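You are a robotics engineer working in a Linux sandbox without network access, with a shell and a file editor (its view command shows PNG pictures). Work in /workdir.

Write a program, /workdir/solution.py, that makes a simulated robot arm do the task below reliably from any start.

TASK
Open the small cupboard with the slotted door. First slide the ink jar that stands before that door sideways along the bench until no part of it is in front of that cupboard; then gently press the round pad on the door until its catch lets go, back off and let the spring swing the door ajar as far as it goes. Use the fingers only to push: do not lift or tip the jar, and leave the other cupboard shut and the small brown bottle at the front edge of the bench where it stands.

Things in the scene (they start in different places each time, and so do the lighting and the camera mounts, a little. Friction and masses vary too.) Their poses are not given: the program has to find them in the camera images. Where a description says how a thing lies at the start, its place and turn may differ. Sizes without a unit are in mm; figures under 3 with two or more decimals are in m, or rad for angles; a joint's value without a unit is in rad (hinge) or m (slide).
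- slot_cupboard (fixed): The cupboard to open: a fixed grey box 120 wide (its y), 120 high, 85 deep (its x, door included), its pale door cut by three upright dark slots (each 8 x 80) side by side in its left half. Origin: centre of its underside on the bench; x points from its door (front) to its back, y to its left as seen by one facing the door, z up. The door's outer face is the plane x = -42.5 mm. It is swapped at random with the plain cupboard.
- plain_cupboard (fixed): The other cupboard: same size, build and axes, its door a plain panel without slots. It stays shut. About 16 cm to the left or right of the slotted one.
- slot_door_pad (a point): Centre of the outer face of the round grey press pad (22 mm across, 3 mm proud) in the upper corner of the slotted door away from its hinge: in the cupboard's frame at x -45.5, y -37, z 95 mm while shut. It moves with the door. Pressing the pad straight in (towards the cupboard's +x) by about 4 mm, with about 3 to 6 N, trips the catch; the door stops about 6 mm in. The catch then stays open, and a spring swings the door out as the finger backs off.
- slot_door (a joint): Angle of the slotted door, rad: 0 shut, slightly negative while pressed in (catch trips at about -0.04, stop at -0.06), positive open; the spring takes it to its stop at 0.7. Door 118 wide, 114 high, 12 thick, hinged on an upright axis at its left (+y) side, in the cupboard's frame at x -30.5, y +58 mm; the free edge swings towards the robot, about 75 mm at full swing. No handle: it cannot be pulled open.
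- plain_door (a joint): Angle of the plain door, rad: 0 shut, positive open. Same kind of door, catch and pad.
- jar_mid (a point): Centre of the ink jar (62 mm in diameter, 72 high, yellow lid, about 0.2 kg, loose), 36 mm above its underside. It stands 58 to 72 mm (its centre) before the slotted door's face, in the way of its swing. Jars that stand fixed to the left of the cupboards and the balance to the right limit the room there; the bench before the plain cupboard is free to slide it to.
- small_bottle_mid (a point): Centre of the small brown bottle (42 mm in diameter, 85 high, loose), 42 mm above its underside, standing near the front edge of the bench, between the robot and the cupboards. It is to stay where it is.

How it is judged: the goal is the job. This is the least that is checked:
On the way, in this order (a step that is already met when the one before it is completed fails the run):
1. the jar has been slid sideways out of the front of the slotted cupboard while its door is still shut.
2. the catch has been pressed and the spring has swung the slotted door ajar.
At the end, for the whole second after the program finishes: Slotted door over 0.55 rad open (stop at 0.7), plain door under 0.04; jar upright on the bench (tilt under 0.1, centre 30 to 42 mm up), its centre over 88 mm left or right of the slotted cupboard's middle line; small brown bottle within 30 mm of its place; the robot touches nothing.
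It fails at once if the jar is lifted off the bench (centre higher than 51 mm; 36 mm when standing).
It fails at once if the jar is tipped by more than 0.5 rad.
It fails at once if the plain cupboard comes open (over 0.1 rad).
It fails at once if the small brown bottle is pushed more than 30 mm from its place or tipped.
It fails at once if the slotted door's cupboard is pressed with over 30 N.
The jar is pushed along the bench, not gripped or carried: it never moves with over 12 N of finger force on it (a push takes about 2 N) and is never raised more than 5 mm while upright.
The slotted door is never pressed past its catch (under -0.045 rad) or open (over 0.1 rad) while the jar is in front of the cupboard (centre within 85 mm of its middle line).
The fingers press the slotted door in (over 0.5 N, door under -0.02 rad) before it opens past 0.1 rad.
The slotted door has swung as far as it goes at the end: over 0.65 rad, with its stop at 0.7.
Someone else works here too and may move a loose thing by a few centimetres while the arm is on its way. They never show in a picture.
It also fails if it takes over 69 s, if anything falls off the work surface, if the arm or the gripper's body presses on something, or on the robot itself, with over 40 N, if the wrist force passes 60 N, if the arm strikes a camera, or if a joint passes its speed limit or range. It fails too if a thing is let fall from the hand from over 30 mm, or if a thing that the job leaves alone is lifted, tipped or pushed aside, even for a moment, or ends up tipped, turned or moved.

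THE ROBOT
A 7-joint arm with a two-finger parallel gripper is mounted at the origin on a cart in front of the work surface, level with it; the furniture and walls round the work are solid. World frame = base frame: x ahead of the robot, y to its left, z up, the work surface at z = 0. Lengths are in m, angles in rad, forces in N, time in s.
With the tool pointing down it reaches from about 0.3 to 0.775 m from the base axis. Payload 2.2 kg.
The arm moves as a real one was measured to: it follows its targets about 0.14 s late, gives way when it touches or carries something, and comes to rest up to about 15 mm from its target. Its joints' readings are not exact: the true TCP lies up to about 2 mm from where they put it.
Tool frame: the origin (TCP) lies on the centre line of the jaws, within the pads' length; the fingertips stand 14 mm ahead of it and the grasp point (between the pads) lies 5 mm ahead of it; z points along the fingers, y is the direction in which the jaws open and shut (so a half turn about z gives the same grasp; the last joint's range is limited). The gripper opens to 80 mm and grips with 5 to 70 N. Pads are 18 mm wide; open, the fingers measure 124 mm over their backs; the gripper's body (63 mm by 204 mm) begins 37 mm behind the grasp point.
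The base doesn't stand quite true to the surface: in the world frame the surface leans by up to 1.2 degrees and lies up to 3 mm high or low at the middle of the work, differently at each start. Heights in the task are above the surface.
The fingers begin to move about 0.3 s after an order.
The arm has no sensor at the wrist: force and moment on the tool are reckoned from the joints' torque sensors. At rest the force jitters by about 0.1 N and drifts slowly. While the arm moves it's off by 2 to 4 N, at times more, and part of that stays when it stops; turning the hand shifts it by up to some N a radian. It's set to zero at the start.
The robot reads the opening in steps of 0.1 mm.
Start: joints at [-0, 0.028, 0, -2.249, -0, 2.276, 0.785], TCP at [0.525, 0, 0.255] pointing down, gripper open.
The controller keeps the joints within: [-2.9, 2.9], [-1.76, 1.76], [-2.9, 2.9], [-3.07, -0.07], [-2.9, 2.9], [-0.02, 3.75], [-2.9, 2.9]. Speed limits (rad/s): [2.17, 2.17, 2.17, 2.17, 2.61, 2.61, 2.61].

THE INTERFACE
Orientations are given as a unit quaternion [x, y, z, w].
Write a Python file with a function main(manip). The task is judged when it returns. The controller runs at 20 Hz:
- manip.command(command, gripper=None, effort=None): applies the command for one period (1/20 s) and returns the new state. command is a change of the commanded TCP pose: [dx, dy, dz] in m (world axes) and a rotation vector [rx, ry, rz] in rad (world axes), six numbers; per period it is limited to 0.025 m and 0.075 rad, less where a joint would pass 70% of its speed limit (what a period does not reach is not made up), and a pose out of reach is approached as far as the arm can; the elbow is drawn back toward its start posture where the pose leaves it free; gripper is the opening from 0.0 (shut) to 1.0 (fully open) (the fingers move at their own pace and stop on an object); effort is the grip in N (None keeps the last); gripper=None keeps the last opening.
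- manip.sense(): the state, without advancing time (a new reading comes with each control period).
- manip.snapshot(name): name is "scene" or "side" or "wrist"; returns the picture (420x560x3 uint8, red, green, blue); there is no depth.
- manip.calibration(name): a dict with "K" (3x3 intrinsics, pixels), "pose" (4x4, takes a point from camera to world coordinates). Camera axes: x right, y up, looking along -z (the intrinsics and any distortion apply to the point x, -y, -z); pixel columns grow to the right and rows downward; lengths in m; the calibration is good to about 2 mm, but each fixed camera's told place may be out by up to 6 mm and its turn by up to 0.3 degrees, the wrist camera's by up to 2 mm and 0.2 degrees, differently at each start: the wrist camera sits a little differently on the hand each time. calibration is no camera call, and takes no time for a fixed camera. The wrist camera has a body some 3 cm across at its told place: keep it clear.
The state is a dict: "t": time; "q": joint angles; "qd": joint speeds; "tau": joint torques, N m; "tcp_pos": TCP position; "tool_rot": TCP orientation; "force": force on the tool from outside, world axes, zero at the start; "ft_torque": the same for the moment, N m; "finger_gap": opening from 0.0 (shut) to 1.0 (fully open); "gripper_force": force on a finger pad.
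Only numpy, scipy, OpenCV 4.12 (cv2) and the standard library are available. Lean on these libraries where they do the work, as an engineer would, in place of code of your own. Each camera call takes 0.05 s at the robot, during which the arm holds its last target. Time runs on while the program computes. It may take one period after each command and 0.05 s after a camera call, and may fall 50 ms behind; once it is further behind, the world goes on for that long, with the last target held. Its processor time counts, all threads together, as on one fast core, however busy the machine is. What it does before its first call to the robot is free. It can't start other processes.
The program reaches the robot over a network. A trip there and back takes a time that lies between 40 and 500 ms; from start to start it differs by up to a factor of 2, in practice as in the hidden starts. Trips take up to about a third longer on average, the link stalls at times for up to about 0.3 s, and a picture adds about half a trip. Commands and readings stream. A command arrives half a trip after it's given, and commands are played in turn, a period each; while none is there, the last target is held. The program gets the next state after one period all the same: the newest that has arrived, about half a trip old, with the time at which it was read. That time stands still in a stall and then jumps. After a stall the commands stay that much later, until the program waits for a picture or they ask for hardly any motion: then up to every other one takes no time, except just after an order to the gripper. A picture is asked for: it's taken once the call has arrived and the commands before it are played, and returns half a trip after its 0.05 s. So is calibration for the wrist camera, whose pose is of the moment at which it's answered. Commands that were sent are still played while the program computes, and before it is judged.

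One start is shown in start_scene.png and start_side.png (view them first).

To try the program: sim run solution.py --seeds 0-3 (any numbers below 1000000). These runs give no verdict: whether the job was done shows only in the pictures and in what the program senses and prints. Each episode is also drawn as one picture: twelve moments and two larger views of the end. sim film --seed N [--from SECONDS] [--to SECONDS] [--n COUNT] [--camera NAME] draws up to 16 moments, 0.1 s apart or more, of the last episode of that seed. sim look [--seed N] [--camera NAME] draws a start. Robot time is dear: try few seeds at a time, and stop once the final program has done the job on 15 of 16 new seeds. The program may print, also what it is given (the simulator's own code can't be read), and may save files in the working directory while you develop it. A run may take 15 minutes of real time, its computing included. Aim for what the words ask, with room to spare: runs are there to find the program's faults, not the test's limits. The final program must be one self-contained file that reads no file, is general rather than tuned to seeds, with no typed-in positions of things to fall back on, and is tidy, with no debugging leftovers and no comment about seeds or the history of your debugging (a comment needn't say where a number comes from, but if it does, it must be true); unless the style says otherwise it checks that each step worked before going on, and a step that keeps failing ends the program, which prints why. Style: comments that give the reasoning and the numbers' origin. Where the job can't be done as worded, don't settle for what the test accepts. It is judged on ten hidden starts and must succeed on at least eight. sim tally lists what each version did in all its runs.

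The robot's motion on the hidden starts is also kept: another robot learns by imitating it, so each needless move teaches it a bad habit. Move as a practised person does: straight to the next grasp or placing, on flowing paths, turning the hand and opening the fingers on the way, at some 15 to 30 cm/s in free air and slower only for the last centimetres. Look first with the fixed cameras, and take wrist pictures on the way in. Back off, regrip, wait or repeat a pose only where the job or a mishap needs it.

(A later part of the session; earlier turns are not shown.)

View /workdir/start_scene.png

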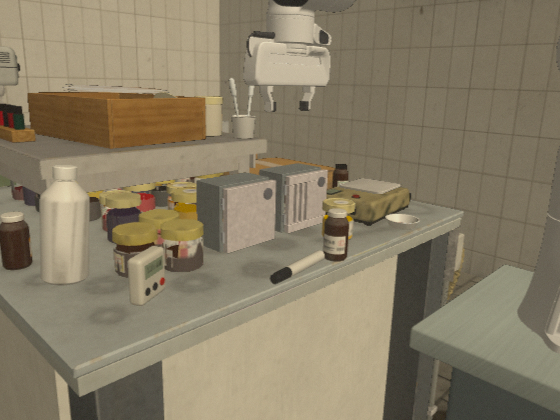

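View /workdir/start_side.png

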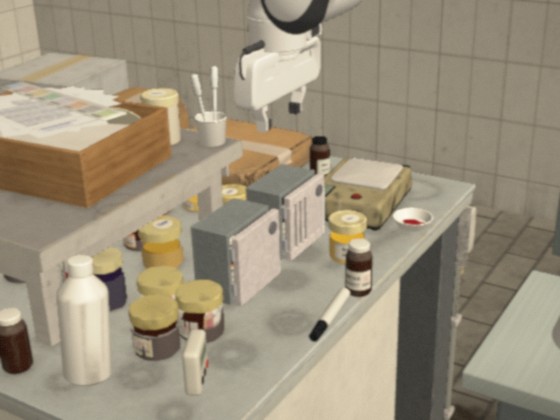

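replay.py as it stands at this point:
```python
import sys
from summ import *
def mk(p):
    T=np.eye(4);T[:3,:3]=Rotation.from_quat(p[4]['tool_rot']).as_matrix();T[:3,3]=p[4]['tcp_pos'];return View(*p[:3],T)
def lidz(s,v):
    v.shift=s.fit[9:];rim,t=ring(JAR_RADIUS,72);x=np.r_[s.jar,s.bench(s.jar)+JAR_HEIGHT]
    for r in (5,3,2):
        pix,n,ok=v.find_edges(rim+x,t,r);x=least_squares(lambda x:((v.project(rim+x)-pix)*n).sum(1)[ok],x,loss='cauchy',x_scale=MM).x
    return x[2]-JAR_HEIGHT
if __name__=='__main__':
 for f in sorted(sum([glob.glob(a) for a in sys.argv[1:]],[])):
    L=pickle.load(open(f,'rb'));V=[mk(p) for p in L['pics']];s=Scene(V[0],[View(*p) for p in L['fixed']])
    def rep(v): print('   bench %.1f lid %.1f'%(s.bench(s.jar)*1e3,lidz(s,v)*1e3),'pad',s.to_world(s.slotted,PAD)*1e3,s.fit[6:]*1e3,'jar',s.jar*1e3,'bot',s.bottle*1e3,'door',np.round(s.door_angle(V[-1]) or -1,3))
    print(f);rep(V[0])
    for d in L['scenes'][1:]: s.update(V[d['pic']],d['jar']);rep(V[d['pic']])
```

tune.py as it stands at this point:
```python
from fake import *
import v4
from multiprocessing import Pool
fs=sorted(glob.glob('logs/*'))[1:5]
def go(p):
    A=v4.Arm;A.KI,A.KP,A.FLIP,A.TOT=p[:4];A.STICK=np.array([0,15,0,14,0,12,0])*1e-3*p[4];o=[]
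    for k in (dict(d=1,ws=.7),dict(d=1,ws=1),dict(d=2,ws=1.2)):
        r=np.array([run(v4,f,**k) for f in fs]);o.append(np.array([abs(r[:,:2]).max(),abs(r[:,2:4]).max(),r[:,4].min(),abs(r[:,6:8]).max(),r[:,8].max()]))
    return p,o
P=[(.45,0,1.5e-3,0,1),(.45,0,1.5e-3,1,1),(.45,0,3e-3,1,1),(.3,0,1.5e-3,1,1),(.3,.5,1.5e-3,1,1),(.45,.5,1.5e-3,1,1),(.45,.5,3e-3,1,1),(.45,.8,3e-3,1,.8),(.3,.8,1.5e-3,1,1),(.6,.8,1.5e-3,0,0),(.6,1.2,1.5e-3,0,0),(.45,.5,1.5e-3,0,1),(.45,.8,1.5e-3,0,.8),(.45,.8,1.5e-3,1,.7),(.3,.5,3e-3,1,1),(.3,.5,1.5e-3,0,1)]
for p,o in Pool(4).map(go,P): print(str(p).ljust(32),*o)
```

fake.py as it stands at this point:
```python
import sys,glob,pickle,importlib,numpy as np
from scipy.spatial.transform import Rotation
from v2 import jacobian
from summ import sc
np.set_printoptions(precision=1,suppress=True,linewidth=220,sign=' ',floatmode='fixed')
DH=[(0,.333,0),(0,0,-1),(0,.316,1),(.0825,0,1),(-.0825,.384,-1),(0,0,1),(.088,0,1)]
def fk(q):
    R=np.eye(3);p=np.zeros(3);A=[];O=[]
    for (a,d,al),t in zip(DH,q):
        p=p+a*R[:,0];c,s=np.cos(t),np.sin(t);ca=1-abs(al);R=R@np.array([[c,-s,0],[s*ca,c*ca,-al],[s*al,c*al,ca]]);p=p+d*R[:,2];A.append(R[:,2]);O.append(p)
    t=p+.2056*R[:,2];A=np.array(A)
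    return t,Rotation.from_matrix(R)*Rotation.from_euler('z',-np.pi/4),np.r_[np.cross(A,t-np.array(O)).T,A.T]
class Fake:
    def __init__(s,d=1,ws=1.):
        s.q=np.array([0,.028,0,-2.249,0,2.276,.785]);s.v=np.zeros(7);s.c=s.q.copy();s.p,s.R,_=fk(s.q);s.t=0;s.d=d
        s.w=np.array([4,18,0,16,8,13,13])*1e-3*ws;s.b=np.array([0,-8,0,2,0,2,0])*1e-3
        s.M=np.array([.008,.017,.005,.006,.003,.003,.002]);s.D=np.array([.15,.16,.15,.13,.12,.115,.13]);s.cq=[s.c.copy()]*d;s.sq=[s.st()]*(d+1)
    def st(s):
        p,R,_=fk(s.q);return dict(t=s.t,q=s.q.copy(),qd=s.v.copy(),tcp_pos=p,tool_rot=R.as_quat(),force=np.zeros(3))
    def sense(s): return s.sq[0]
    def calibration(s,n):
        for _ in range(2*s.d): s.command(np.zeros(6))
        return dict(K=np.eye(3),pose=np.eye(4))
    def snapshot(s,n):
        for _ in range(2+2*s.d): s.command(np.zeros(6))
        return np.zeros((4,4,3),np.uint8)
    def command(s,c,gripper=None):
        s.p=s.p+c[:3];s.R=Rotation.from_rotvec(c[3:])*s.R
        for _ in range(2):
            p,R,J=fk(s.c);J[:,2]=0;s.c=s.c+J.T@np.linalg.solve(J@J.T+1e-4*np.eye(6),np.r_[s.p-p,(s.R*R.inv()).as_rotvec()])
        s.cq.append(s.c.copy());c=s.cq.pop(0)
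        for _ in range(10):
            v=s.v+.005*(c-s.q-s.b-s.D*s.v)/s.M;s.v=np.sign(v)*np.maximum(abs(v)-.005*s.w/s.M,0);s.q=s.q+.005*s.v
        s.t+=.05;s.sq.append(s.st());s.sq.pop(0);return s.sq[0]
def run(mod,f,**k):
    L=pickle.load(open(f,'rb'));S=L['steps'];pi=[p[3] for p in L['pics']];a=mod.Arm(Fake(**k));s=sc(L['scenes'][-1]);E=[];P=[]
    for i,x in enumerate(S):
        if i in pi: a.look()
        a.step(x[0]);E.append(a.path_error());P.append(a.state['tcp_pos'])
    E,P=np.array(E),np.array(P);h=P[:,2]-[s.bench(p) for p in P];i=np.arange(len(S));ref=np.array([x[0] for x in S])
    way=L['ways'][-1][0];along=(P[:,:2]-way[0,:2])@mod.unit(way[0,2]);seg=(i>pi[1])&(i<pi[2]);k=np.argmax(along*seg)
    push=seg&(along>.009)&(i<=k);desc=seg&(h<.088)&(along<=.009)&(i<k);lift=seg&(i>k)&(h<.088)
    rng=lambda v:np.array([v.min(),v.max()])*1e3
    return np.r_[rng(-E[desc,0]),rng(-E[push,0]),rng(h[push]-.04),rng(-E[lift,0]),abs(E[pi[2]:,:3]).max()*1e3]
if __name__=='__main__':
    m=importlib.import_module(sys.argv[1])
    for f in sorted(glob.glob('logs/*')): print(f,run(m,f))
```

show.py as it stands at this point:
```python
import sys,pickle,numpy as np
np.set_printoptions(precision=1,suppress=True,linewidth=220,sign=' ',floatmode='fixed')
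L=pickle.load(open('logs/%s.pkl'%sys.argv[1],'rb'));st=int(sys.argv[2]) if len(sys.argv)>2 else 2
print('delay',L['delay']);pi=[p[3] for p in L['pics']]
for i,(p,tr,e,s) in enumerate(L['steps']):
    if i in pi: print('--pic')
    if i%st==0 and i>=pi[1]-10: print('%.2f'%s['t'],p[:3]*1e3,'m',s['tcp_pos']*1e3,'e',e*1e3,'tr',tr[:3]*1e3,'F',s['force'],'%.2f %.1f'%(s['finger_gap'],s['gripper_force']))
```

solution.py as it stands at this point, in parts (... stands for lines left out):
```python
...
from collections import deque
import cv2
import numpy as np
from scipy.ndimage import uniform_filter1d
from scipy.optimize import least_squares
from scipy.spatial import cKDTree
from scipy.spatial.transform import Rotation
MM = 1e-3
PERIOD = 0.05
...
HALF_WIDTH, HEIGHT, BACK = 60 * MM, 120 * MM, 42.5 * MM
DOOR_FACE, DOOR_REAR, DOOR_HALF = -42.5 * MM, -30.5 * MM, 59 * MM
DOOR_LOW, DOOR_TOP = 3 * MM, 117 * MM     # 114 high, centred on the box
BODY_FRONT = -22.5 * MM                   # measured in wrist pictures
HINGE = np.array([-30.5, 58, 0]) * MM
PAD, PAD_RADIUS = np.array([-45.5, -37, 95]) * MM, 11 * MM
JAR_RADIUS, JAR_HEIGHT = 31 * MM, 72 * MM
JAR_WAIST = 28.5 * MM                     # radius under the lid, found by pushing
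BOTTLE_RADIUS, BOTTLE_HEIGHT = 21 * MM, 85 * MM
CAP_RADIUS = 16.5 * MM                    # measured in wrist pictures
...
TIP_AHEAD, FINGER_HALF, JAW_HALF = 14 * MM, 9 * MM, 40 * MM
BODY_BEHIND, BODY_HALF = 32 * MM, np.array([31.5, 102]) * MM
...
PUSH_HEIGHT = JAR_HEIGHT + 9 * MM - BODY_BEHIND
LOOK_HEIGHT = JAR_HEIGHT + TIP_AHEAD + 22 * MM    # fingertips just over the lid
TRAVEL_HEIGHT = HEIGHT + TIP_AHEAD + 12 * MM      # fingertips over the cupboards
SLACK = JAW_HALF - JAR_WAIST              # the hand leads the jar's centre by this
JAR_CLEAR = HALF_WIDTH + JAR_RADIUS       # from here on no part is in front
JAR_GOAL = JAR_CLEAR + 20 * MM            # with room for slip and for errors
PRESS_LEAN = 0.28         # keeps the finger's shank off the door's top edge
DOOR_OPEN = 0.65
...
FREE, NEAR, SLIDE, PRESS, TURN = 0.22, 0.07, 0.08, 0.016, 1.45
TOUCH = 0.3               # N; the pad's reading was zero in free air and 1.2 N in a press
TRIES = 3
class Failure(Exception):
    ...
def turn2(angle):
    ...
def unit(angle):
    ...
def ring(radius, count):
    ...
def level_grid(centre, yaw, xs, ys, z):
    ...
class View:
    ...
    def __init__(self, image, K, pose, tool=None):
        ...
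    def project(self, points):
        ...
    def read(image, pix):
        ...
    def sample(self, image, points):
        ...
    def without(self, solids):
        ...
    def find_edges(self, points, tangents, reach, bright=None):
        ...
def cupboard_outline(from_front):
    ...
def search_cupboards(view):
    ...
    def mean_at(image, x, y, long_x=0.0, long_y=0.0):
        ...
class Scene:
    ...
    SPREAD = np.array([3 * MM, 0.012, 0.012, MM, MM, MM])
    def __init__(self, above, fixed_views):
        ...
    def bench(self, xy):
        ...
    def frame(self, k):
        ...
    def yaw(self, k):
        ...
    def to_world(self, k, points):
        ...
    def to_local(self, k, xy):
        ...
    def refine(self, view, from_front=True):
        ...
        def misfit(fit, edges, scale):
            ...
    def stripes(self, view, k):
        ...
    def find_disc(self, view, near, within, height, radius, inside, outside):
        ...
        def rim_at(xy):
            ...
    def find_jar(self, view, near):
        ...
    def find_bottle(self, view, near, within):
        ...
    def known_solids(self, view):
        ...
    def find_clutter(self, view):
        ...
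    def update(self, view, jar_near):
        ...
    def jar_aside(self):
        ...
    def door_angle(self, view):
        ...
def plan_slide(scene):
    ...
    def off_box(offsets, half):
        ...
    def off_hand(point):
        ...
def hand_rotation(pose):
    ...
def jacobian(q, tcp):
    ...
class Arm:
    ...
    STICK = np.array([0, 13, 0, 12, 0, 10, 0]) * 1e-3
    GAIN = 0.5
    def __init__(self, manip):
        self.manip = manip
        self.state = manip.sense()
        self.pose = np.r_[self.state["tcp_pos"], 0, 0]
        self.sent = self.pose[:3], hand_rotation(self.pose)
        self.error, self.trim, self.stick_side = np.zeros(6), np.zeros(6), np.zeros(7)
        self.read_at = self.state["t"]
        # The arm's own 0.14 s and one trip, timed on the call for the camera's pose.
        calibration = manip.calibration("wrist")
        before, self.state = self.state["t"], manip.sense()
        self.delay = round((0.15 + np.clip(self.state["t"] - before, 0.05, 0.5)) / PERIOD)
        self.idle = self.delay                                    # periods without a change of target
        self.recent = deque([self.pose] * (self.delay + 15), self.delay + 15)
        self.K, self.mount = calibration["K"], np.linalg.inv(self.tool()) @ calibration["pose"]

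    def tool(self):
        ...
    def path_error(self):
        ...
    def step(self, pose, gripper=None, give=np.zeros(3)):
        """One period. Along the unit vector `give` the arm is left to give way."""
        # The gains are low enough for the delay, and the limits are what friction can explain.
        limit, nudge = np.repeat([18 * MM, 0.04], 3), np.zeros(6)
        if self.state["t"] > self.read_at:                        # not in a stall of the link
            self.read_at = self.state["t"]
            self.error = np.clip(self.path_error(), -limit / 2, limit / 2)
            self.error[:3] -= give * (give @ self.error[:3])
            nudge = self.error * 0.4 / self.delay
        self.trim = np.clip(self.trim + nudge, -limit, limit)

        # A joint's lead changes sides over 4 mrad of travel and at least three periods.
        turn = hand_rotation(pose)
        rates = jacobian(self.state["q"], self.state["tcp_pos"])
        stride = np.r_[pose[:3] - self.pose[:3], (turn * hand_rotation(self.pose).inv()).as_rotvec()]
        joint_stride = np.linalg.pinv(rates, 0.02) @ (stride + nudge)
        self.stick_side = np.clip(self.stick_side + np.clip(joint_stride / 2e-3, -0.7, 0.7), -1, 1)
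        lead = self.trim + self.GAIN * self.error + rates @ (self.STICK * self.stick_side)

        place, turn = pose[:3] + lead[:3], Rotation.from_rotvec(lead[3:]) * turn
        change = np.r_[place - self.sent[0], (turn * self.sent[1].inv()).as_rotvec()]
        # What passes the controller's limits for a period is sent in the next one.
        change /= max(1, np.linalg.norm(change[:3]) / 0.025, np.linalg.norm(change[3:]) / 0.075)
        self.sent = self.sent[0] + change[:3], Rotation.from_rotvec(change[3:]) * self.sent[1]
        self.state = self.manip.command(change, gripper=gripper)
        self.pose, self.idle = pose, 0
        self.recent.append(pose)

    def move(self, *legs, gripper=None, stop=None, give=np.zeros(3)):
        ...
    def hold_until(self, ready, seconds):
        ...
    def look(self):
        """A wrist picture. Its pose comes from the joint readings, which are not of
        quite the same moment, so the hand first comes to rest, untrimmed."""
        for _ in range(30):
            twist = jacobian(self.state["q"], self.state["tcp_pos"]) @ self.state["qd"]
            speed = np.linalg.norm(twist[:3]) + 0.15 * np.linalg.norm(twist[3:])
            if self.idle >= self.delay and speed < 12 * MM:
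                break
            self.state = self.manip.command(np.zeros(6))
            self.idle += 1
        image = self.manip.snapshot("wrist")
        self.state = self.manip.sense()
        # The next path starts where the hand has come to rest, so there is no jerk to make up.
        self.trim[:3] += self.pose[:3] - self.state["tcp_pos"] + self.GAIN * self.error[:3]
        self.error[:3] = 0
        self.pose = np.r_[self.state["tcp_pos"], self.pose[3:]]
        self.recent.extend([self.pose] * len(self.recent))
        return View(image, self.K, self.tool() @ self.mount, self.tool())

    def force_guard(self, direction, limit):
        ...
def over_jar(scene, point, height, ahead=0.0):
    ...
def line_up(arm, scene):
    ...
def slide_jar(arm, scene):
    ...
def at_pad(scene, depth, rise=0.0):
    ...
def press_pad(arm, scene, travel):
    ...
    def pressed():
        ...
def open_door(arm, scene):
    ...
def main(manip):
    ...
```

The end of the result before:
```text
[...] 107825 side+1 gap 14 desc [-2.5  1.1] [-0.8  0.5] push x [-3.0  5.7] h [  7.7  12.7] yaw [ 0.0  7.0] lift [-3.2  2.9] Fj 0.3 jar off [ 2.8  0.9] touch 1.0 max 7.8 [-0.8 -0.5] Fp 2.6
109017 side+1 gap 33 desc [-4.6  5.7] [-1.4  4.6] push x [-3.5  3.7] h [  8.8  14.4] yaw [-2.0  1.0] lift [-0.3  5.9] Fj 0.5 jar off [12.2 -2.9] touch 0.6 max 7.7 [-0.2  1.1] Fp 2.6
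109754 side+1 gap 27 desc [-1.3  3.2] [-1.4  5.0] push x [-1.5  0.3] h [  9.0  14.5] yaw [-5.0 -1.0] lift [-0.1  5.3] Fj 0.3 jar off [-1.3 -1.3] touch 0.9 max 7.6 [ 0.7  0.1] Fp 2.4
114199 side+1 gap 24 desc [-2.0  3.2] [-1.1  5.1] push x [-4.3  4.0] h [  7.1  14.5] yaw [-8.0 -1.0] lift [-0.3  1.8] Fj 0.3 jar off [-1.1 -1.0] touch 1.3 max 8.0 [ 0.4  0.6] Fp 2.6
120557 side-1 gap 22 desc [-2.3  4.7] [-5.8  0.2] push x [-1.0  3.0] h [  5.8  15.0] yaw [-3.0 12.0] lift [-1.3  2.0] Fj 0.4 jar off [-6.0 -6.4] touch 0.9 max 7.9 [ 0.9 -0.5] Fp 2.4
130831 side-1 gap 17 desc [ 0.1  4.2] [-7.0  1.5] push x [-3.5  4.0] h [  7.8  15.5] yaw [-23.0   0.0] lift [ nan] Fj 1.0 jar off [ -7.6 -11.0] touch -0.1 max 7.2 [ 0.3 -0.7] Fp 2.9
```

```bash
cd /workdir; cat > an.py <<'E'
from replay import *
rows=[]
for f in sorted(glob.glob('logs/*'))+sorted(glob.glob('old/*')):
    L=pickle.load(open(f,'rb'));S=L['steps'];pi=[p[3] for p in L['pics']];s=sc(L['scenes'][1]);s2=sc(L['scenes'][-1]);way=L['ways'][-1][0]
    if len(S)<10 or f[4:10] in('090415','116681'): continue
    v=mk(L['pics'][1]);T=v.tool;out=[]
    # offsets of finger edges, px
    for (x,z) in ((9,14),(9,-4)):
        P=np.array([(x,y,z) for y in list(np.linspace(42,46,4))+list(np.linspace(-46,-42,4))])*MM@T[:3,:3].T+T[:3,3]
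        pix,n,ok=v.find_edges(P,np.tile(T[:3,1],(8,1)),14);out.append(np.median((pix-v.project(P))[:,1]))
    P=np.array([x[3]['tcp_pos'] for x in S[pi[1]:pi[2]]])[:,:2];t=unit(way[0,2]);n=unit(way[0,2]-s.side*np.pi/2)
    al=(P-way[0,:2])@t;k=al.argmax();lat=np.array([((p-way[:,:2])@n)[np.linalg.norm(p-SLACK*t-way[:,:2],axis=1).argmin()] for p in P])
    e=[lat[:k][(al[:k]>a)&(al[:k]<b)].mean()*1e3 for a,b in((.008,.025),(.025,.06),(.06,.2))]
    s2.fit=s.fit;j=s2.find_jar(mk(L['pics'][2]),s2.jar) if 0 else s2.jar
    print(f,'finger px',np.array(out),'shift',s.fit[9:]*1e3,'hand',np.array(e),'drift %.1f'%((j-way[-1,:2])@n*1e3),'len %.0f'%(al.max()*1e3),'lid-bench %.1f %.1f'%tuple(1e3*(lidz(q,mk(L['pics'][i]))-q.bench(q.jar)) for q,i in((s,1),(sc(L['scenes'][-1]),2))))
E
python3 an.py
```

```text
logs/104158.pkl finger px [ 5.7 -1.5] shift [ 0.1 -0.0  0.1] hand [ 3.7  1.8  1.8] drift -0.5 len 117 lid-bench 0.6 -1.1
logs/107825.pkl finger px [ 9.6  2.9] shift [-0.3  0.8  0.5] hand [-2.4  0.1  0.7] drift 2.7 len 109 lid-bench 0.3 -0.3
logs/109017.pkl finger px [ 12.3   5.9] shift [-0.3  1.5  0.3] hand [-1.0  0.4 -0.3] drift 12.2 len 130 lid-bench -0.9 -1.6
logs/109754.pkl finger px [ 8.3  1.0] shift [ 0.5  0.7  0.4] hand [-0.3 -0.8 -0.3] drift -1.3 len 100 lid-bench -1.0 -1.2
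logs/114199.pkl finger px [ 11.6   4.9] shift [-0.0  1.0  0.1] hand [ 2.4 -1.2 -0.9] drift -1.1 len 137 lid-bench 0.1 -1.1
logs/120557.pkl finger px [ 8.5  0.2] shift [ 0.0  0.1  0.2] hand [ 1.4  2.8 -0.0] drift -6.0 len 131 lid-bench -1.4 -1.9
logs/130831.pkl finger px [ 7.9  1.1] shift [ 0.0 -0.1  0.3] hand [ 3.1  1.8  0.3] drift -7.2 len 128 lid-bench -0.4 -1.1
old/099011.pkl finger px [ 5.8  0.2] shift [ 0.2  0.5  0.1] hand [ 3.6  1.1 -1.6] drift -4.4 len 146 lid-bench 0.3 -0.8
old/102421.pkl finger px [ 5.9  2.0] shift [-0.0 -0.2  0.2] hand [ 3.2  1.8 -2.3] drift 0.2 len 127 lid-bench -0.6 -0.8
old/110350.pkl finger px [ 7.9  1.0] shift [-0.7 -0.1  0.3] hand [-2.0 -1.5 -0.6] drift 0.7 len 121 lid-bench 0.5 -0.0
old/111514-3.pkl finger px [ 7.7  0.6] shift [-0.1  0.5  0.3] hand [-2.1 -1.8 -3.4] drift 4.6 len 125 lid-bench -3.2 -3.0
old/1115143.pkl finger px [ 7.7  0.6] shift [-0.1  0.5  0.3] hand [ 7.0  7.1  1.8] drift -4.0 len 125 lid-bench -3.2 -3.1
old/120557.pkl finger px [ 8.5  0.2] shift [ 0.0  0.1  0.3] hand [-3.0  7.9  0.9] drift -1.0 len 133 lid-bench -1.5 -1.5
old/124257.pkl finger px [ 8.9  1.5] shift [ 0.1 -0.2  0.2] hand [ 5.3  4.5 -1.3] drift 4.5 len 105 lid-bench -1.4 -0.9
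old/125901.pkl finger px [ 9.8  2.2] shift [-0.0 -0.1  0.4] hand [ 2.2  2.6  1.0] drift 0.2 len 115 lid-bench -2.2 -1.2
```

```bash
cd /workdir; sim film --seed 18 --from 4.0 --to 9.0 --n 16 --camera wrist; python3 show.py 109017 2 | sed -n 6,52p | cut -c1-170
```

```bash
cd /workdir; sim film --seed 15 --from 4.0 --to 9.0 --n 16 --camera wrist; python3 show.py 130831 2 | sed -n 6,58p | cut -c1-170
```

```text
picture: /workdir/pics/part_2_18.png
2.94 [455.9 -27.7 113.3] m [461.4 -26.4 154.9] e [ 0.5  1.1  1.7  0.2 -4.8 38.9] tr [ 1.5 -1.8  4.2] F [ 6.0 -6.2  0.2] 1.00 0.0
3.04 [455.9 -27.7 109.3] m [457.3 -28.3 149.1] e [ 1.4  1.7  1.2  0.1 -4.2 40.0] tr [ 1.7 -1.6  4.6] F [ 5.7 -4.3  1.3] 1.00 0.0
--pic
4.29 [449.8 -27.2 101.8] m [448.2 -27.2 103.2] e [ -0.0   0.0  -0.0  -4.6  -5.8 -17.2] tr [ 9.9 -1.4 11.6] F [ 5.0 -4.7  1.2] 1.00 0.0
4.40 [451.9 -27.2  97.9] m [450.2 -27.3 104.2] e [ -1.3   0.1  -1.7  -4.2   0.2 -17.6] tr [ 9.9 -1.4 11.5] F [ 4.4 -4.7 -0.0] 1.00 0.0
4.50 [453.5 -27.3  91.7] m [455.8 -27.7 107.5] e [ -6.0   0.5  -5.7  -3.2  13.7 -17.7] tr [ 9.4 -1.3 11.0] F [ 6.1 -3.6  0.0] 1.00 0.0
4.60 [453.5 -27.3  84.7] m [459.9 -27.9 109.2] e [-10.1   0.7  -7.4  -2.8  21.2 -16.4] tr [ 8.0 -1.2  9.7] F [ 6.3 -3.3 -0.3] 1.00 0.0
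4.69 [453.5 -27.3  77.7] m [459.6 -27.9 105.8] e [ -8.8   0.7  -5.6  -3.2  18.5 -13.6] tr [ 6.2 -1.1  8.3] F [ 5.9 -3.2  1.0] 1.00 0.0
4.80 [453.5 -27.3  70.7] m [456.0 -27.5  95.7] e [ -3.1   0.3  -0.8  -4.8   4.7 -10.6] tr [ 4.7 -1.0  7.4] F [ 5.4 -5.1  0.3] 1.00 0.0
4.90 [453.5 -27.3  63.7] m [451.4 -27.1  83.3] e [ 2.1 -0.2 -0.1 -6.4 -9.5 -7.8] tr [ 4.3 -0.9  7.4] F [ 5.3 -3.2 -0.1] 1.00 0.0
5.00 [453.5 -27.3  56.7] m [448.9 -26.8  72.7] e [  4.6  -0.4   0.1  -7.3 -13.7  -5.4] tr [ 4.9 -1.0  7.4] F [ 6.1 -3.9 -1.6] 1.00 0.0
5.10 [453.5 -27.3  51.8] m [450.8 -27.3  66.4] e [ 2.7 -0.0  0.1 -6.4 -1.8 -3.5] tr [ 5.8 -1.1  7.4] F [ 3.5 -5.2 -0.9] 1.00 0.0
5.20 [453.5 -27.3  49.8] m [455.7 -28.2  63.4] e [-2.2  0.9  0.3 -4.4 12.8 -2.2] tr [ 6.1 -1.0  7.4] F [ 5.5 -5.4  0.8] 1.00 0.0
5.30 [453.6 -26.2  49.8] m [458.7 -28.7  60.8] e [-5.2  1.4  0.1 -3.3 15.4 -1.5] tr [ 5.5 -0.8  7.5] F [ 6.9 -5.9  0.5] 1.00 0.0
5.40 [453.7 -23.8  49.8] m [459.0 -28.4  58.4] e [-5.5  1.1 -0.3 -3.1 12.0 -1.3] tr [ 4.4 -0.5  7.5] F [ 7.9 -6.0 -0.3] 1.00 0.0
5.50 [453.9 -20.3  49.8] m [458.0 -27.0  57.2] e [-4.5 -0.3  0.2 -3.1  7.2 -1.5] tr [ 3.4 -0.4  7.4] F [ 6.6 -6.2 -0.0] 1.00 0.0
5.60 [454.1 -16.8  49.9] m [456.9 -24.3  56.7] e [-3.4 -2.9  0.0 -3.0  2.9 -1.4] tr [ 2.5 -0.5  7.4] F [ 6.3 -4.9  0.3] 1.00 0.0
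5.70 [454.3 -12.2  49.9] m [455.4 -20.9  55.8] e [-1.6  0.3 -6.0 -2.7 -0.2 -1.6] tr [ 1.9 -1.3  7.4] F [ 6.4 -4.5 -0.6] 1.00 0.0
5.80 [454.7  -5.8  49.9] m [454.4 -17.9  55.3] e [-0.4  0.1 -5.4 -2.1 -2.3 -1.6] tr [ 1.6 -1.2  6.3] F [ 4.9 -4.2 -0.7] 1.00 0.4
5.90 [ 455.1    2.1   50.0] m [453.6 -14.7  54.7] e [ 0.6 -0.0 -4.9 -1.2 -4.1 -0.4] tr [ 1.6 -1.2  5.2] F [ 4.4 -5.1  0.4] 1.00 0.2
6.00 [ 455.5   10.0   50.1] m [451.8  -8.9  52.6] e [ 2.6 -0.3 -2.7 -0.6 -9.4  0.9] tr [ 1.8 -1.2  4.3] F [ 4.6 -5.0  1.0] 1.00 0.2
6.10 [ 455.9   18.0   50.1] m [451.3  -1.2  50.3] e [  3.6   0.1  -0.3  -0.3 -10.2   0.8] tr [ 2.4 -1.3  3.9] F [ 4.9 -4.4 -0.4] 1.00 0.0
6.20 [ 456.4   26.0   50.2] m [ 452.9    7.3   49.9] e [ 2.5 -0.4  0.1 -0.1 -2.8 -0.2] tr [ 3.1 -1.3  3.9] F [ 5.1 -4.5 -1.7] 1.00 0.1
6.30 [ 456.8   34.0   50.3] m [ 456.7   15.8   51.8] e [-0.9 -0.2 -1.7 -0.1  6.2 -0.7] tr [ 3.5 -1.3  3.8] F [ 6.8 -4.2 -0.4] 1.00 0.5
6.40 [ 457.2   42.0   50.3] m [ 459.8   24.1   53.5] e [-3.5  0.3 -3.3 -0.5 12.4 -1.0] tr [ 3.1 -1.3  3.4] F [ 6.5 -3.8  0.2] 1.00 0.5
6.49 [ 457.7   50.0   50.4] m [ 459.9   31.3   53.5] e [-3.2  0.3 -3.3 -0.7 12.2 -1.0] tr [ 2.4 -1.2  2.7] F [ 6.6 -4.5  0.1] 1.00 0.2
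6.60 [ 458.1   58.0   50.4] m [ 457.2   39.5   51.8] e [-0.1  0.1 -1.5 -0.1  3.1 -0.7] tr [ 1.9 -1.2  2.1] F [ 5.3 -3.6  0.1] 1.00 0.2
6.70 [ 458.5   66.0   50.5] m [ 455.7   47.0   50.4] e [ 1.8 -0.2 -0.1  0.4 -2.1 -0.3] tr [ 2.0 -1.2  1.9] F [ 5.7 -4.8  2.0] 1.00 0.3
6.80 [ 459.0   73.9   50.6] m [ 456.1   54.6   50.3] e [ 1.8  0.2  0.1  0.4 -1.8  0.2] tr [ 2.4 -1.2  1.9] F [ 5.1 -4.1  0.1] 1.00 0.2
6.90 [ 459.4   81.9   50.6] m [ 457.5   62.4   50.8] e [ 0.9  0.4 -0.3  0.2 -0.1  0.3] tr [ 2.7 -1.1  1.9] F [ 5.4 -3.4 -0.2] 1.00 0.1
7.00 [ 459.8   89.9   50.7] m [ 458.7   70.2   51.3] e [ 0.0 -0.3 -0.7  0.2  0.7  0.4] tr [ 2.8 -1.1  1.8] F [ 5.6 -3.9  0.7] 1.00 0.1
7.10 [ 460.2   97.8   50.8] m [ 459.4   78.1   51.4] e [-0.2 -0.2 -0.8  0.3  0.4  0.3] tr [ 2.8 -1.2  1.7] F [ 6.5 -4.4  1.7] 1.00 0.1
7.20 [ 460.5  103.2   50.8] m [ 459.8   85.9   51.3] e [-0.2  0.0 -0.6  0.5  0.1  0.2] tr [ 2.7 -1.2  1.6] F [ 5.2 -4.1  1.6] 1.00 0.2
7.30 [ 460.7  105.3   50.8] m [ 460.0   93.2   51.2] e [-0.1 -0.1 -0.5  0.5  0.1  0.1] tr [ 2.7 -1.2  1.4] F [ 4.8 -4.2  0.7] 1.00 0.2
7.40 [ 460.5  103.3   51.1] m [ 460.3   99.2   51.3] e [ 0.0 -0.1 -0.5  0.5  0.2 -0.6] tr [ 2.7 -1.2  1.3] F [ 4.7 -5.3  0.9] 1.00 0.2
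7.50 [ 460.3   98.4   51.7] m [ 460.1  102.2   51.1] e [ 0.3 -0.2  0.1  0.6  0.0 -1.6] tr [ 2.7 -1.2  1.2] F [ 5.4 -4.2 -0.2] 1.00 0.1
7.60 [ 460.0   92.9   52.3] m [ 460.2  101.8   51.1] e [ 0.3  0.2  0.1  0.9 -0.0 -0.9] tr [ 2.8 -1.2  1.3] F [ 5.6 -4.1 -1.0] 1.00 0.0
7.70 [ 459.8   90.2   52.7] m [ 460.7   99.4   51.1] e [-0.3  0.2 -0.3  2.6  0.2  3.3] tr [ 2.8 -1.2  1.2] F [ 4.8 -4.2  0.1] 1.00 0.0
7.79 [ 459.8   89.9   54.2] m [ 461.4   96.2   51.1] e [-1.2  0.1 -0.4  4.1  0.6  9.4] tr [ 2.7 -1.2  1.2] F [ 5.6 -4.4  0.8] 1.00 0.0
7.90 [ 459.8   90.2   61.9] m [ 462.0   93.1   51.1] e [-2.0  0.0 -0.4  4.7  0.7 15.6] tr [ 2.4 -1.1  1.1] F [ 5.6 -3.8  0.9] 1.00 0.0
8.00 [ 459.9   90.7   75.8] m [ 462.2   91.6   51.2] e [-2.2  0.2  1.2  4.9 -0.2 15.8] tr [ 2.0 -1.1  1.2] F [ 5.0 -3.9  0.6] 1.00 0.0
8.10 [ 459.9   91.2   91.2] m [ 461.9   91.3   53.9] e [-2.0 -0.1 -1.3  6.0 -4.4 11.8] tr [ 1.6 -1.0  1.4] F [ 4.3 -3.4 -0.2] 1.00 0.0
8.20 [ 459.9   91.6  103.2] m [ 462.9   91.3   62.8] e [-3.0 -1.1  0.4  7.2 -7.5  7.5] tr [ 1.1 -1.2  1.2] F [ 5.3 -2.5 -1.1] 1.00 0.0
8.30 [ 459.9   91.8  109.1] m [ 465.0   91.6   77.1] e [-5.2 -0.8  0.2  7.5 -5.8  4.6] tr [ 0.4 -1.4  1.3] F [ 6.6 -3.8  0.2] 1.00 0.0
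--pic
9.17 [ 457.6   88.0  107.8] m [ 457.4   89.8  107.9] e [-0.0 -0.0 -0.0  7.0  3.2  0.5] tr [-0.1  0.2  3.2] F [ 7.0 -5.0  0.4] 1.00 0.0
9.27 [ 459.1   79.4  107.8] m [ 457.4   89.8  107.9] e [-0.0  0.0 -0.0  7.0  3.2  0.5] tr [-0.1  0.2  3.2] F [ 6.9 -4.9  0.3] 1.00 0.0
```

```text
picture: /workdir/pics/part_3_15.png
2.92 [ 449.8  150.1  109.4] m [ 449.0  147.8  137.9] e [  1.8   0.4   0.0   2.2   1.2 -11.0] tr [ 4.0  3.3  5.3] F [-3.7 -5.0  0.0] 1.00 0.0
3.02 [ 449.8  150.1  105.6] m [ 447.5  150.0  125.0] e [  2.4  -0.1  -0.0   3.4   2.6 -22.7] tr [ 4.4  3.3  5.3] F [-4.2 -5.7  2.8] 1.00 0.0
--pic
3.95 [ 447.9  150.6  100.5] m [ 447.8  152.1  102.2] e [ 0.1 -0.3  0.1 -1.3  0.4 -7.6] tr [ 7.3  1.7  8.4] F [-4.8 -4.2  1.4] 1.00 0.0
4.05 [ 447.9  148.9   96.1] m [ 447.8  151.9  102.2] e [ 0.1 -0.2  0.1 -1.0  0.4 -9.0] tr [ 7.3  1.7  8.4] F [-5.2 -4.2  1.1] 1.00 0.0
4.15 [ 447.9  147.6   89.5] m [ 447.9  151.0  101.8] e [-0.0  0.4 -0.1  0.4  0.0 -9.2] tr [ 7.3  1.6  8.5] F [-4.5 -4.1  1.1] 1.00 0.0
4.26 [ 447.9  147.6   82.5] m [ 448.0  149.3   99.5] e [-0.1  0.7 -0.5  1.7 -1.3 -7.3] tr [ 7.3  1.7  8.4] F [-5.5 -4.3  1.0] 1.00 0.0
4.35 [ 447.9  147.6   75.5] m [ 448.8  148.4   95.9] e [-0.9  0.4 -0.4  0.1  2.2 -4.9] tr [ 7.3  1.9  8.3] F [-5.7 -5.0  1.3] 1.00 0.0
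4.45 [ 447.9  147.6   68.5] m [ 450.1  148.3   90.9] e [-2.2 -0.5 -0.1 -3.8  9.7 -3.4] tr [ 7.0  1.9  8.3] F [-4.6 -5.7  2.0] 1.00 0.0
4.56 [ 447.9  147.6   61.5] m [ 451.5  148.9   85.2] e [-3.6 -1.4  0.1 -6.6 15.3 -4.1] tr [ 6.5  1.8  8.3] F [-4.8 -4.8  0.4] 1.00 0.0
4.65 [ 447.9  147.6   54.5] m [ 451.8  149.0   79.7] e [-3.9 -1.5 -0.0 -6.1 13.9 -5.2] tr [ 5.8  1.5  8.2] F [-3.6 -4.9  1.3] 1.00 0.0
4.75 [ 447.9  147.6   49.2] m [ 451.1  148.7   73.1] e [-3.2 -1.2  0.3 -4.4  9.4 -6.2] tr [ 5.0  1.2  8.2] F [-2.6 -4.3  0.5] 1.00 0.0
4.85 [ 447.9  147.6   46.8] m [ 450.4  148.2   66.2] e [-2.5 -0.7  0.2 -3.1  5.9 -6.6] tr [ 4.4  1.0  8.3] F [-1.8 -3.9  0.5] 1.00 0.0
4.95 [ 447.9  147.2   46.6] m [ 449.8  147.9   60.1] e [-1.9 -0.3 -0.0 -2.5  3.7 -6.4] tr [ 4.0  0.9  8.3] F [-3.5 -4.5  1.9] 1.00 0.0
5.05 [ 447.8  145.5   46.6] m [ 449.0  147.6   55.7] e [-1.1 -0.1  0.2 -1.2  0.8 -6.7] tr [ 3.6  0.8  8.3] F [-2.7 -5.0  2.0] 1.00 0.0
5.15 [ 447.6  142.3   46.5] m [ 448.0  146.9   53.4] e [-0.1  0.6 -0.1  1.0 -2.8 -6.5] tr [ 3.5  0.8  8.3] F [-2.9 -5.3  2.8] 1.00 0.0
5.25 [ 447.4  138.8   46.5] m [ 448.7  145.9   53.5] e [-0.7  1.7 -0.1  1.8 -1.1 -4.7] tr [ 3.4  1.0  8.3] F [-2.9 -5.7  2.0] 1.00 0.0
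5.35 [ 447.2  135.0   46.5] m [ 450.3  144.2   53.8] e [-2.4  3.4  0.1  1.3  3.9 -1.0] tr [ 3.2  1.4  8.3] F [-2.8 -5.3  1.1] 1.00 0.0
5.46 [ 446.9  129.5   46.4] m [ 451.4  141.7   53.9] e [-3.5  5.8 -0.0  2.3  6.1  1.9] tr [ 2.7  2.2  8.3] F [-3.6 -5.8  1.5] 1.00 0.0
5.55 [ 446.4  122.2   46.3] m [ 451.7  139.6   53.7] e [-4.2  0.2 -7.2  3.9  5.8  1.1] tr [ 2.0  3.5  8.3] F [-3.9 -4.5  2.1] 1.00 0.0
5.66 [ 445.9  114.3   46.3] m [ 451.1  136.9   52.9] e [-3.7  0.2 -6.4  5.8  4.6 -1.2] tr [ 1.1  3.6  6.9] F [-2.7 -3.5  1.7] 1.00 0.1
5.75 [ 445.3  106.3   46.2] m [ 450.2  133.0   51.7] e [-3.1  0.0 -5.3  6.7  5.4 -3.9] tr [ 0.4  3.6  5.7] F [-4.3 -3.3  2.2] 1.00 0.3
5.85 [ 444.8   98.3   46.1] m [ 448.6  125.2   49.7] e [-2.0  0.1 -3.3  7.6  5.2 -6.6] tr [-0.1  3.6  4.7] F [-5.1 -5.8  1.1] 1.00 0.0
5.96 [ 444.2   90.3   46.0] m [ 447.3  114.9   47.6] e [-1.3  0.2 -1.3  8.0  4.1 -8.2] tr [-0.5  3.6  4.2] F [-3.5 -4.5  2.4] 1.00 0.3
6.05 [ 443.6   82.3   45.9] m [ 446.9  106.2   46.3] e [-1.6  0.1 -0.1  7.5  2.8 -7.7] tr [-0.8  3.7  4.0] F [-4.9 -3.7  2.2] 1.00 0.2
6.15 [ 442.9   74.4   45.9] m [ 446.9   97.6   45.4] e [-2.2 -0.1  0.7  5.8  1.6 -6.0] tr [-1.1  3.7  4.0] F [-3.9 -3.3  2.3] 1.00 0.2
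6.25 [ 442.3   66.4   45.8] m [ 446.8   89.6   45.0] e [-2.6 -0.1  1.0  4.2  0.7 -4.6] tr [-1.6  3.7  4.2] F [-3.0 -3.1  2.0] 1.00 0.2
6.35 [ 441.6   58.4   45.7] m [ 446.0   81.8   45.0] e [-2.4  0.5  0.9  3.3  0.1 -3.6] tr [-2.1  3.8  4.3] F [-2.7 -5.4  0.1] 1.00 0.2
6.45 [ 440.9   50.5   45.6] m [ 444.5   73.9   45.0] e [-1.5  0.5  0.9  3.1 -0.8 -3.2] tr [-2.5  3.9  4.5] F [-3.5 -4.0  0.8] 1.00 0.2
6.56 [ 440.2   42.5   45.6] m [ 442.9   65.4   45.0] e [-0.7  0.2  0.8  2.9 -1.1 -3.0] tr [-2.8  4.0  4.7] F [-2.5 -4.2  0.7] 1.00 0.2
6.57 [ 439.5   34.5   45.5] m [ 442.8   64.7   45.0] e [-0.7  0.1  0.7  2.9 -1.1 -3.0] tr [-2.9  4.0  4.9] F [-2.4 -4.1  0.8] 1.00 0.2
6.57 [ 438.7   26.6   45.4] m [ 442.8   64.7   45.0] e [-0.7  0.1  0.7  2.9 -1.1 -3.0] tr [-2.9  4.0  4.9] F [-2.4 -4.1  0.8] 1.00 0.2
6.85 [ 438.0   19.3   45.3] m [ 440.8   48.2   45.7] e [-0.1 -0.1 -0.1  2.3 -0.4 -1.8] tr [-2.9  4.0  4.9] F [-3.5 -3.3  1.5] 1.00 0.1
6.94 [ 437.6   15.2   45.3] m [ 440.7   47.8   45.9] e [ 0.1  0.3 -0.3  2.2 -0.2 -1.3] tr [-2.9  4.0  4.8] F [-3.2 -3.3  2.0] 1.00 0.1
7.05 [ 437.5   14.2   45.3] m [ 440.3   46.0   45.8] e [ 0.2 -0.3 -0.3  1.0 -0.3 -1.8] tr [-2.9  4.0  4.8] F [-2.7 -3.1  2.5] 1.00 0.2
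7.15 [ 437.7   16.3   45.6] m [ 439.9   40.4   45.7] e [ 0.1 -0.3 -0.2  0.3 -0.3 -2.2] tr [-2.9  4.0  4.7] F [-2.9 -5.2  1.8] 1.00 0.2
7.25 [ 438.2   21.1   46.2] m [ 439.4   32.1   45.6] e [-0.1  0.1 -0.2  0.5 -0.4 -2.3] tr [-2.9  3.9  4.7] F [-2.7 -5.4  1.6] 1.00 0.2
7.35 [ 438.7   26.6   47.0] m [ 439.0   24.4   45.5] e [-0.5 -0.3 -0.1  0.9 -0.3 -2.2] tr [-2.9  3.9  4.7] F [-4.6 -4.1  1.2] 1.00 0.2
7.45 [ 439.0   29.3   47.4] m [ 438.9   20.3   45.4] e [-0.7  0.4 -0.1  1.0 -0.3 -1.4] tr [-3.0  3.9  4.6] F [-4.5 -4.8  1.6] 1.00 0.2
7.55 [ 439.0   29.7   47.4] m [ 439.2   19.8   45.8] e [-1.1  0.3  0.3  1.0  0.6 -2.7] tr [-3.2  4.0  4.6] F [-4.3 -4.3  2.3] 1.00 0.0
7.66 [ 439.0   29.7   47.4] m [ 440.6   20.6   47.7] e [-2.4  0.5 -1.5  1.0  5.2 -4.6] tr [-3.4  4.0  4.6] F [-4.4 -4.5  1.2] 1.00 0.6
7.72 [ 439.0   29.5   52.0] m [ 441.8   22.4   49.0] e [-3.4  0.6 -2.5  0.9  8.6 -8.5] tr [-4.0  4.1  4.2] F [-4.9 -4.7 -0.0] 1.00 0.6
7.86 [ 439.0   29.1   62.8] m [ 442.7   27.2   50.4] e [ -3.7   2.4  -0.2   0.4  11.9 -18.1] tr [-4.7  4.3  3.7] F [-3.1 -5.8  0.5] 1.00 1.0
7.95 [ 438.9   28.6   78.2] m [ 442.6   29.6   50.4] e [ -3.5  -0.0  -0.2  -0.1  12.0 -22.0] tr [-5.4  4.6  3.6] F [-3.8 -5.1  0.0] 1.00 0.9
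8.05 [ 438.9   28.1   92.7] m [ 442.2   30.5   50.3] e [ -3.2  -1.0  -0.1  -0.4  10.8 -22.5] tr [-6.1  4.5  3.6] F [-3.8 -4.6  0.0] 1.00 0.8
8.14 [ 438.8   27.8  101.6] m [ 439.4   30.4   49.1] e [ -0.4  -0.8  -0.2  -0.3   1.3 -20.6] tr [-6.6  4.4  3.5] F [-3.0 -4.9  0.8] 1.00 0.4
8.26 [ 438.8   27.7  104.4] m [ 435.5   29.9   50.5] e [  3.5  -0.3  -0.3   0.3 -13.4 -15.6] tr [-6.5  4.2  3.5] F [-3.3 -4.2  0.8] 1.00 1.0
--pic
9.38 [ 435.2   32.8  105.2] m [ 433.1   27.9  105.3] e [  0.0  -0.0   0.0   3.3 -11.1   3.7] tr [ 0.2  3.7  2.6] F [-3.4 -4.7  1.9] 1.00 0.0
9.48 [ 440.2   44.0  104.9] m [ 433.3   28.3  105.4] e [ -0.1  -0.1  -0.1   3.2 -10.2   3.0] tr [ 0.2  3.7  2.6] F [-3.0 -5.3  1.9] 1.00 0.0
9.59 [ 447.3   60.1  104.5] m [ 435.6   31.8  105.5] e [-0.7  0.3 -0.3  1.7 -0.2 -1.4] tr [ 0.1  3.7  2.6] F [-3.5 -4.7  0.7] 1.00 0.0
9.68 [ 454.4   76.2  104.0] m [ 439.0   40.2  104.8] e [-0.5 -0.0  0.2 -0.3  9.3 -2.3] tr [-0.0  3.7  2.5] F [-4.8 -5.9  0.4] 0.99 0.0
9.78 [ 461.5   88.3  103.7] m [ 443.6   55.3  103.6] e [ 1.5 -0.0  1.0 -2.1  4.1 -0.0] tr [-0.0  3.7  2.6] F [-4.5 -6.2  1.3] 0.90 0.0
```

View /workdir/pics/part_2_18.png

View /workdir/pics/part_3_15.png

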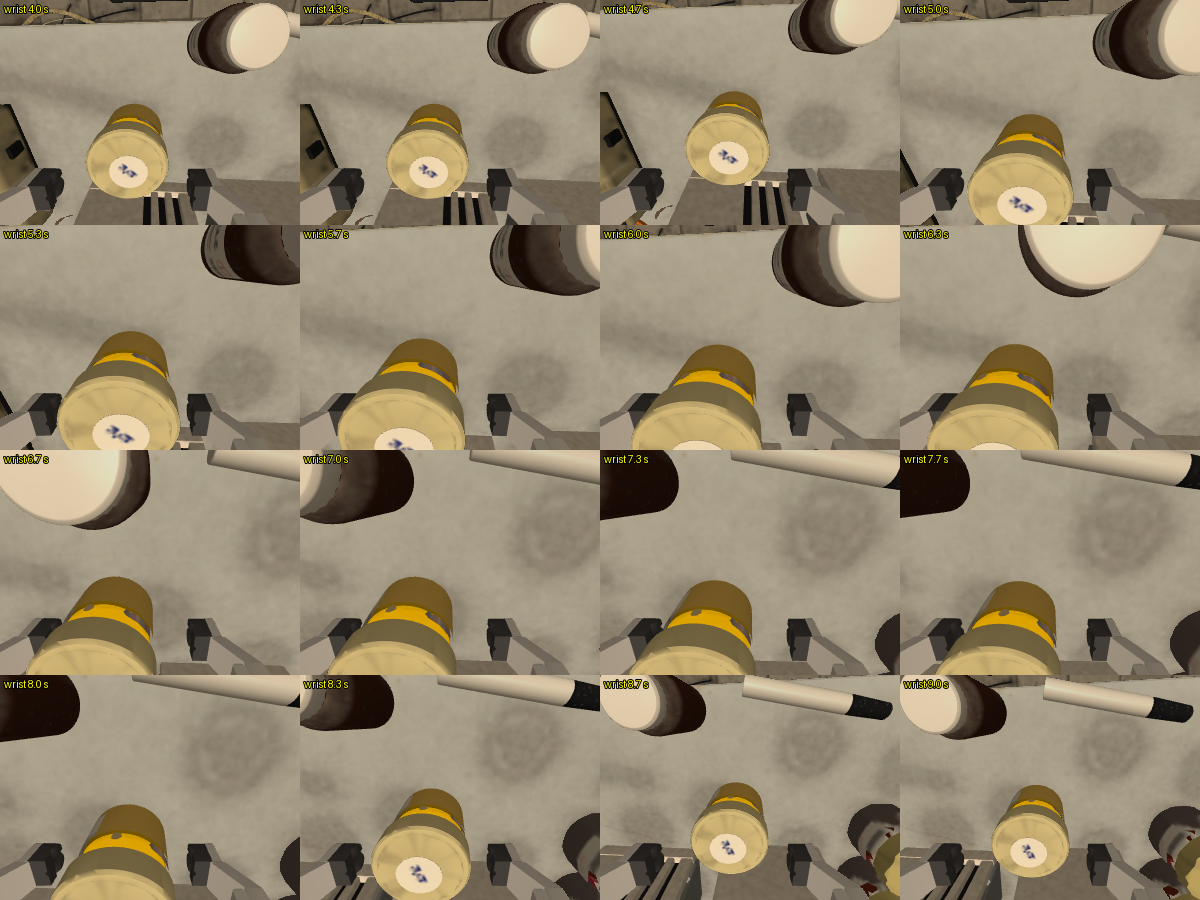

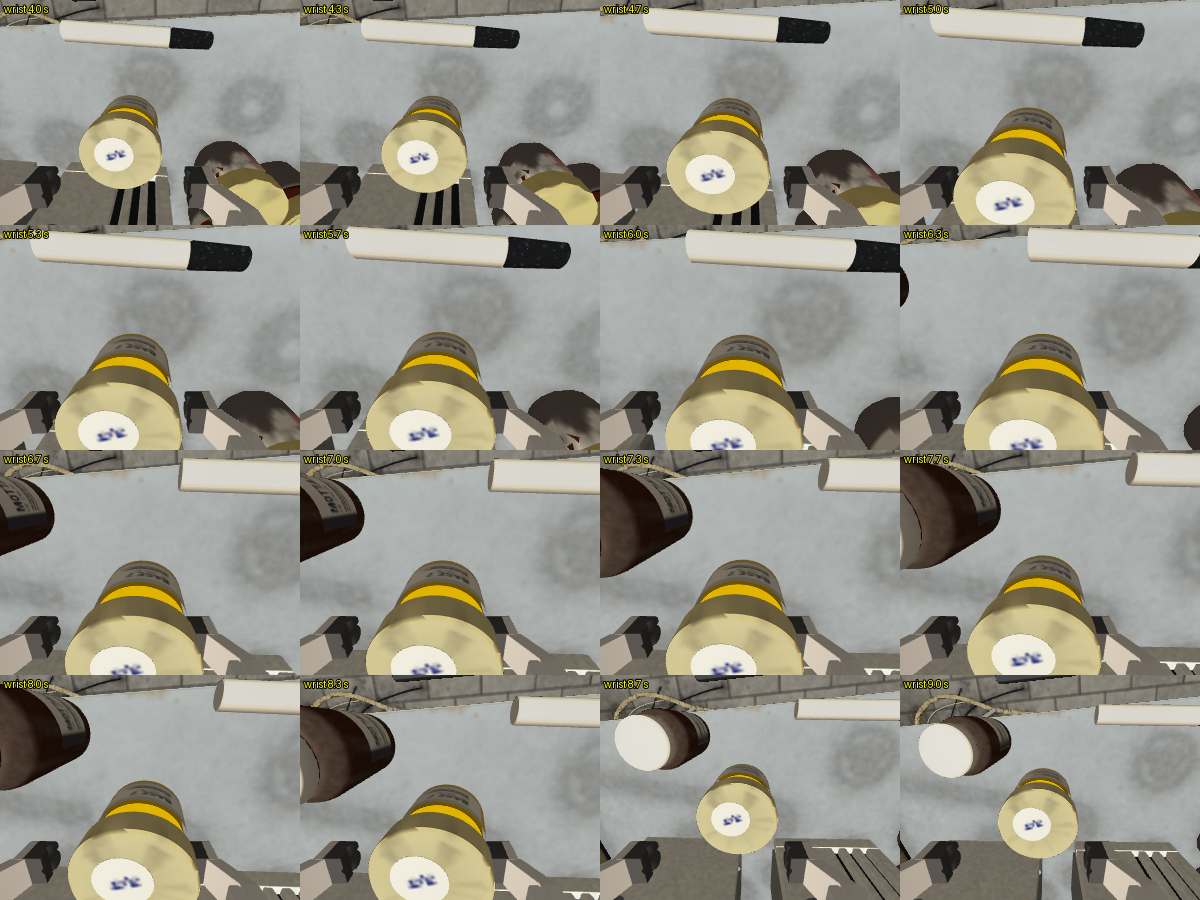

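```bash
cd /workdir; python3 - <<'E'
s=open('solution.py').read()
def rep(a,b):
    global s
    assert a in s,a
    s=s.replace(a,b)
a=s.index("        # The next path starts where");b=s.index("        self.recent.extend([self.pose]")
s=s[:a]+'''        # The next path starts where the hand has come to rest, with the target unchanged.
        # The offset is put down to sticking joints as far as it can be, the rest to the trim.
        offset = np.r_[self.pose[:3] - self.state["tcp_pos"], 0, 0, 0] + self.GAIN * self.error
        rates = jacobian(self.state["q"], self.state["tcp_pos"])
        stuck = np.clip(self.stuck + np.linalg.pinv(rates, 0.02) @ offset, -self.STICK, self.STICK)
        self.trim += offset - rates @ (stuck - self.stuck)
        self.stuck, self.error = stuck, np.zeros(6)
        self.pose = np.r_[self.state["tcp_pos"], self.pose[3:]]
'''+s[b:]
rep("self.trim, self.stick_side =","self.trim, self.stuck =")
a=s.index("        self.stick_side = np.clip");b=s.index("        place, turn = pose[:3] + lead[:3]")
s=s[:a]+'''        self.stuck = np.clip(self.stuck + np.clip(joint_stride, -0.7 * self.STICK, 0.7 * self.STICK),
                             -self.STICK, self.STICK)
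        lead = self.trim + self.GAIN * self.error + rates @ self.stuck

'''+s[b:]
rep("@ (stride + nudge)","@ (self.A * stride + self.B * nudge)");rep("self.error * 0.4 / self.delay","self.error * self.KI / self.delay")
open('v5.py','w').write(s)
f=open('fake.py').read()
f=f.replace("""        if i in pi: a.look()
        a.step(x[0]);""","""        if i in pi: a.look();off=a.pose-S[i][0];off[3:]=0;i0=i
        a.step(x[0]+off*max(0,1-(i-i0)/5));""")
open('fake.py','w').write(f)
E
cat > tune.py <<'E'
from fake import *
import v5
from multiprocessing import Pool
fs=['logs/%s.pkl'%t for t in('109017','130831','107825','114199')]
def go(p):
    A=v5.Arm;A.KI,A.GAIN,A.A,A.B=p[:4];A.STICK=np.array([0,15,0,14,0,12,0])*1e-3*p[4];o=[]
    for k in (dict(d=2,ws=.55),dict(d=1,ws=.8),dict(d=2,ws=.8),dict(d=1,ws=1.1)):
        r=np.array([run(v5,f,**k) for f in fs]);o.append(np.array([abs(r[:,:2]).max(),abs(r[:,2:4]).max(),r[:,4].min(),r[:,5].max()]))
    return p,o
P=[(.4,.5,6,6,.85),(.4,.5,6,2,.85),(.4,.5,6,0,.85),(.4,.25,6,2,.85),(.4,0,6,2,.85),(.4,.5,6,2,.7),(.4,.25,6,2,.7),(.25,.5,6,2,.7),(.25,.5,6,4,.7),(.4,.5,3,2,.85),(.4,.5,3,1,.7),(.25,.25,6,3,.85),(.25,.5,3,3,.85),(.3,.7,4,1,.7),(.4,.5,6,2,.55),(.3,.4,10,2,.75)]
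for p,o in Pool(4).map(go,P): print(str(p).ljust(26),*o)
E
OMP_NUM_THREADS=1 python3 tune.py
```

```text
(0.4, 0.5, 6, 6, 0.85)     [  4.8   5.9   2.8  13.7] [  4.7   2.3   6.3  11.6] [  5.5   3.6   4.1  11.8] [  6.8   4.1   4.0  12.9]
(0.4, 0.5, 6, 2, 0.85)     [  5.0   4.5   3.3  12.8] [  5.1   4.0   3.7  11.8] [  6.0   3.7   4.1  12.4] [  8.1   4.5   3.9  13.2]
(0.4, 0.5, 6, 0, 0.85)     [  4.6   4.5   3.2  13.4] [  5.6   5.0   3.3  14.3] [  7.1   4.2   4.3  13.3] [  9.2   5.5   2.5  12.1]
(0.4, 0.25, 6, 2, 0.85)    [  4.7   4.1   4.0  12.2] [  5.9   3.3   4.8  12.6] [  6.9   3.3   5.1  12.7] [  9.7   4.5   3.1  11.7]
(0.4, 0, 6, 2, 0.85)       [  5.5   4.8   4.5  12.5] [  7.4   3.0   5.0  11.8] [  7.8   3.7   5.1  12.4] [ 10.8   6.0   3.3  11.4]
(0.4, 0.5, 6, 2, 0.7)      [  5.5   4.1   3.3  12.9] [  5.8   4.4   3.7  11.4] [  7.3   3.9   4.0  12.9] [  9.3   5.1   2.6  13.9]
(0.4, 0.25, 6, 2, 0.7)     [  5.5   3.2   4.6  12.1] [  7.6   3.6   4.6  12.6] [  8.4   3.7   4.1  11.7] [ 10.7   6.0   2.3  11.6]
(0.25, 0.5, 6, 2, 0.7)     [  5.1   4.7   3.2  12.2] [  5.9   5.2   3.7  11.9] [  6.3   5.0   3.7  11.9] [  8.2   5.9   2.5  11.8]
(0.25, 0.5, 6, 4, 0.7)     [  5.1   4.4   3.5  11.8] [  5.7   4.9   3.8  10.9] [  5.7   4.9   3.8  11.8] [  7.4   5.6   2.6  12.0]
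(0.4, 0.5, 3, 2, 0.85)     [  5.0   5.5   3.6  13.1] [  5.2   4.0   3.4  12.4] [  5.7   3.7   3.4  13.2] [  6.8   4.4   3.2  13.3]
(0.4, 0.5, 3, 1, 0.7)      [  5.1   4.2   3.5  12.5] [  6.0   4.7   3.3  12.8] [  7.1   4.2   3.2  13.3] [  9.2   5.2   2.1  13.9]
(0.25, 0.25, 6, 3, 0.85)   [  5.0   4.6   4.5  12.7] [  5.4   4.1   4.8  11.6] [  5.5   3.8   5.2  12.6] [  7.9   4.8   3.4  10.9]
(0.25, 0.5, 3, 3, 0.85)    [  5.6   5.9   3.3  12.3] [  5.3   4.6   3.5  13.0] [  5.3   4.4   2.9  13.6] [  5.9   4.9   3.5  12.0]
(0.3, 0.7, 4, 1, 0.7)      [  5.5   4.8   3.6  11.9] [  5.7   5.0   3.1  12.2] [  6.8   5.0   2.9  12.9] [  7.5   6.1   2.4  13.3]
(0.4, 0.5, 6, 2, 0.55)     [  6.1   4.2   3.4  11.7] [  6.4   4.7   3.6  12.3] [  8.6   4.3   3.4  12.7] [ 10.1   5.3   1.4  13.0]
(0.3, 0.4, 10, 2, 0.75)    [  4.6   4.1   4.3  12.0] [  6.1   4.5   4.2  12.1] [  6.9   4.0   5.1  11.3] [  9.6   5.3   3.0  11.5]
```

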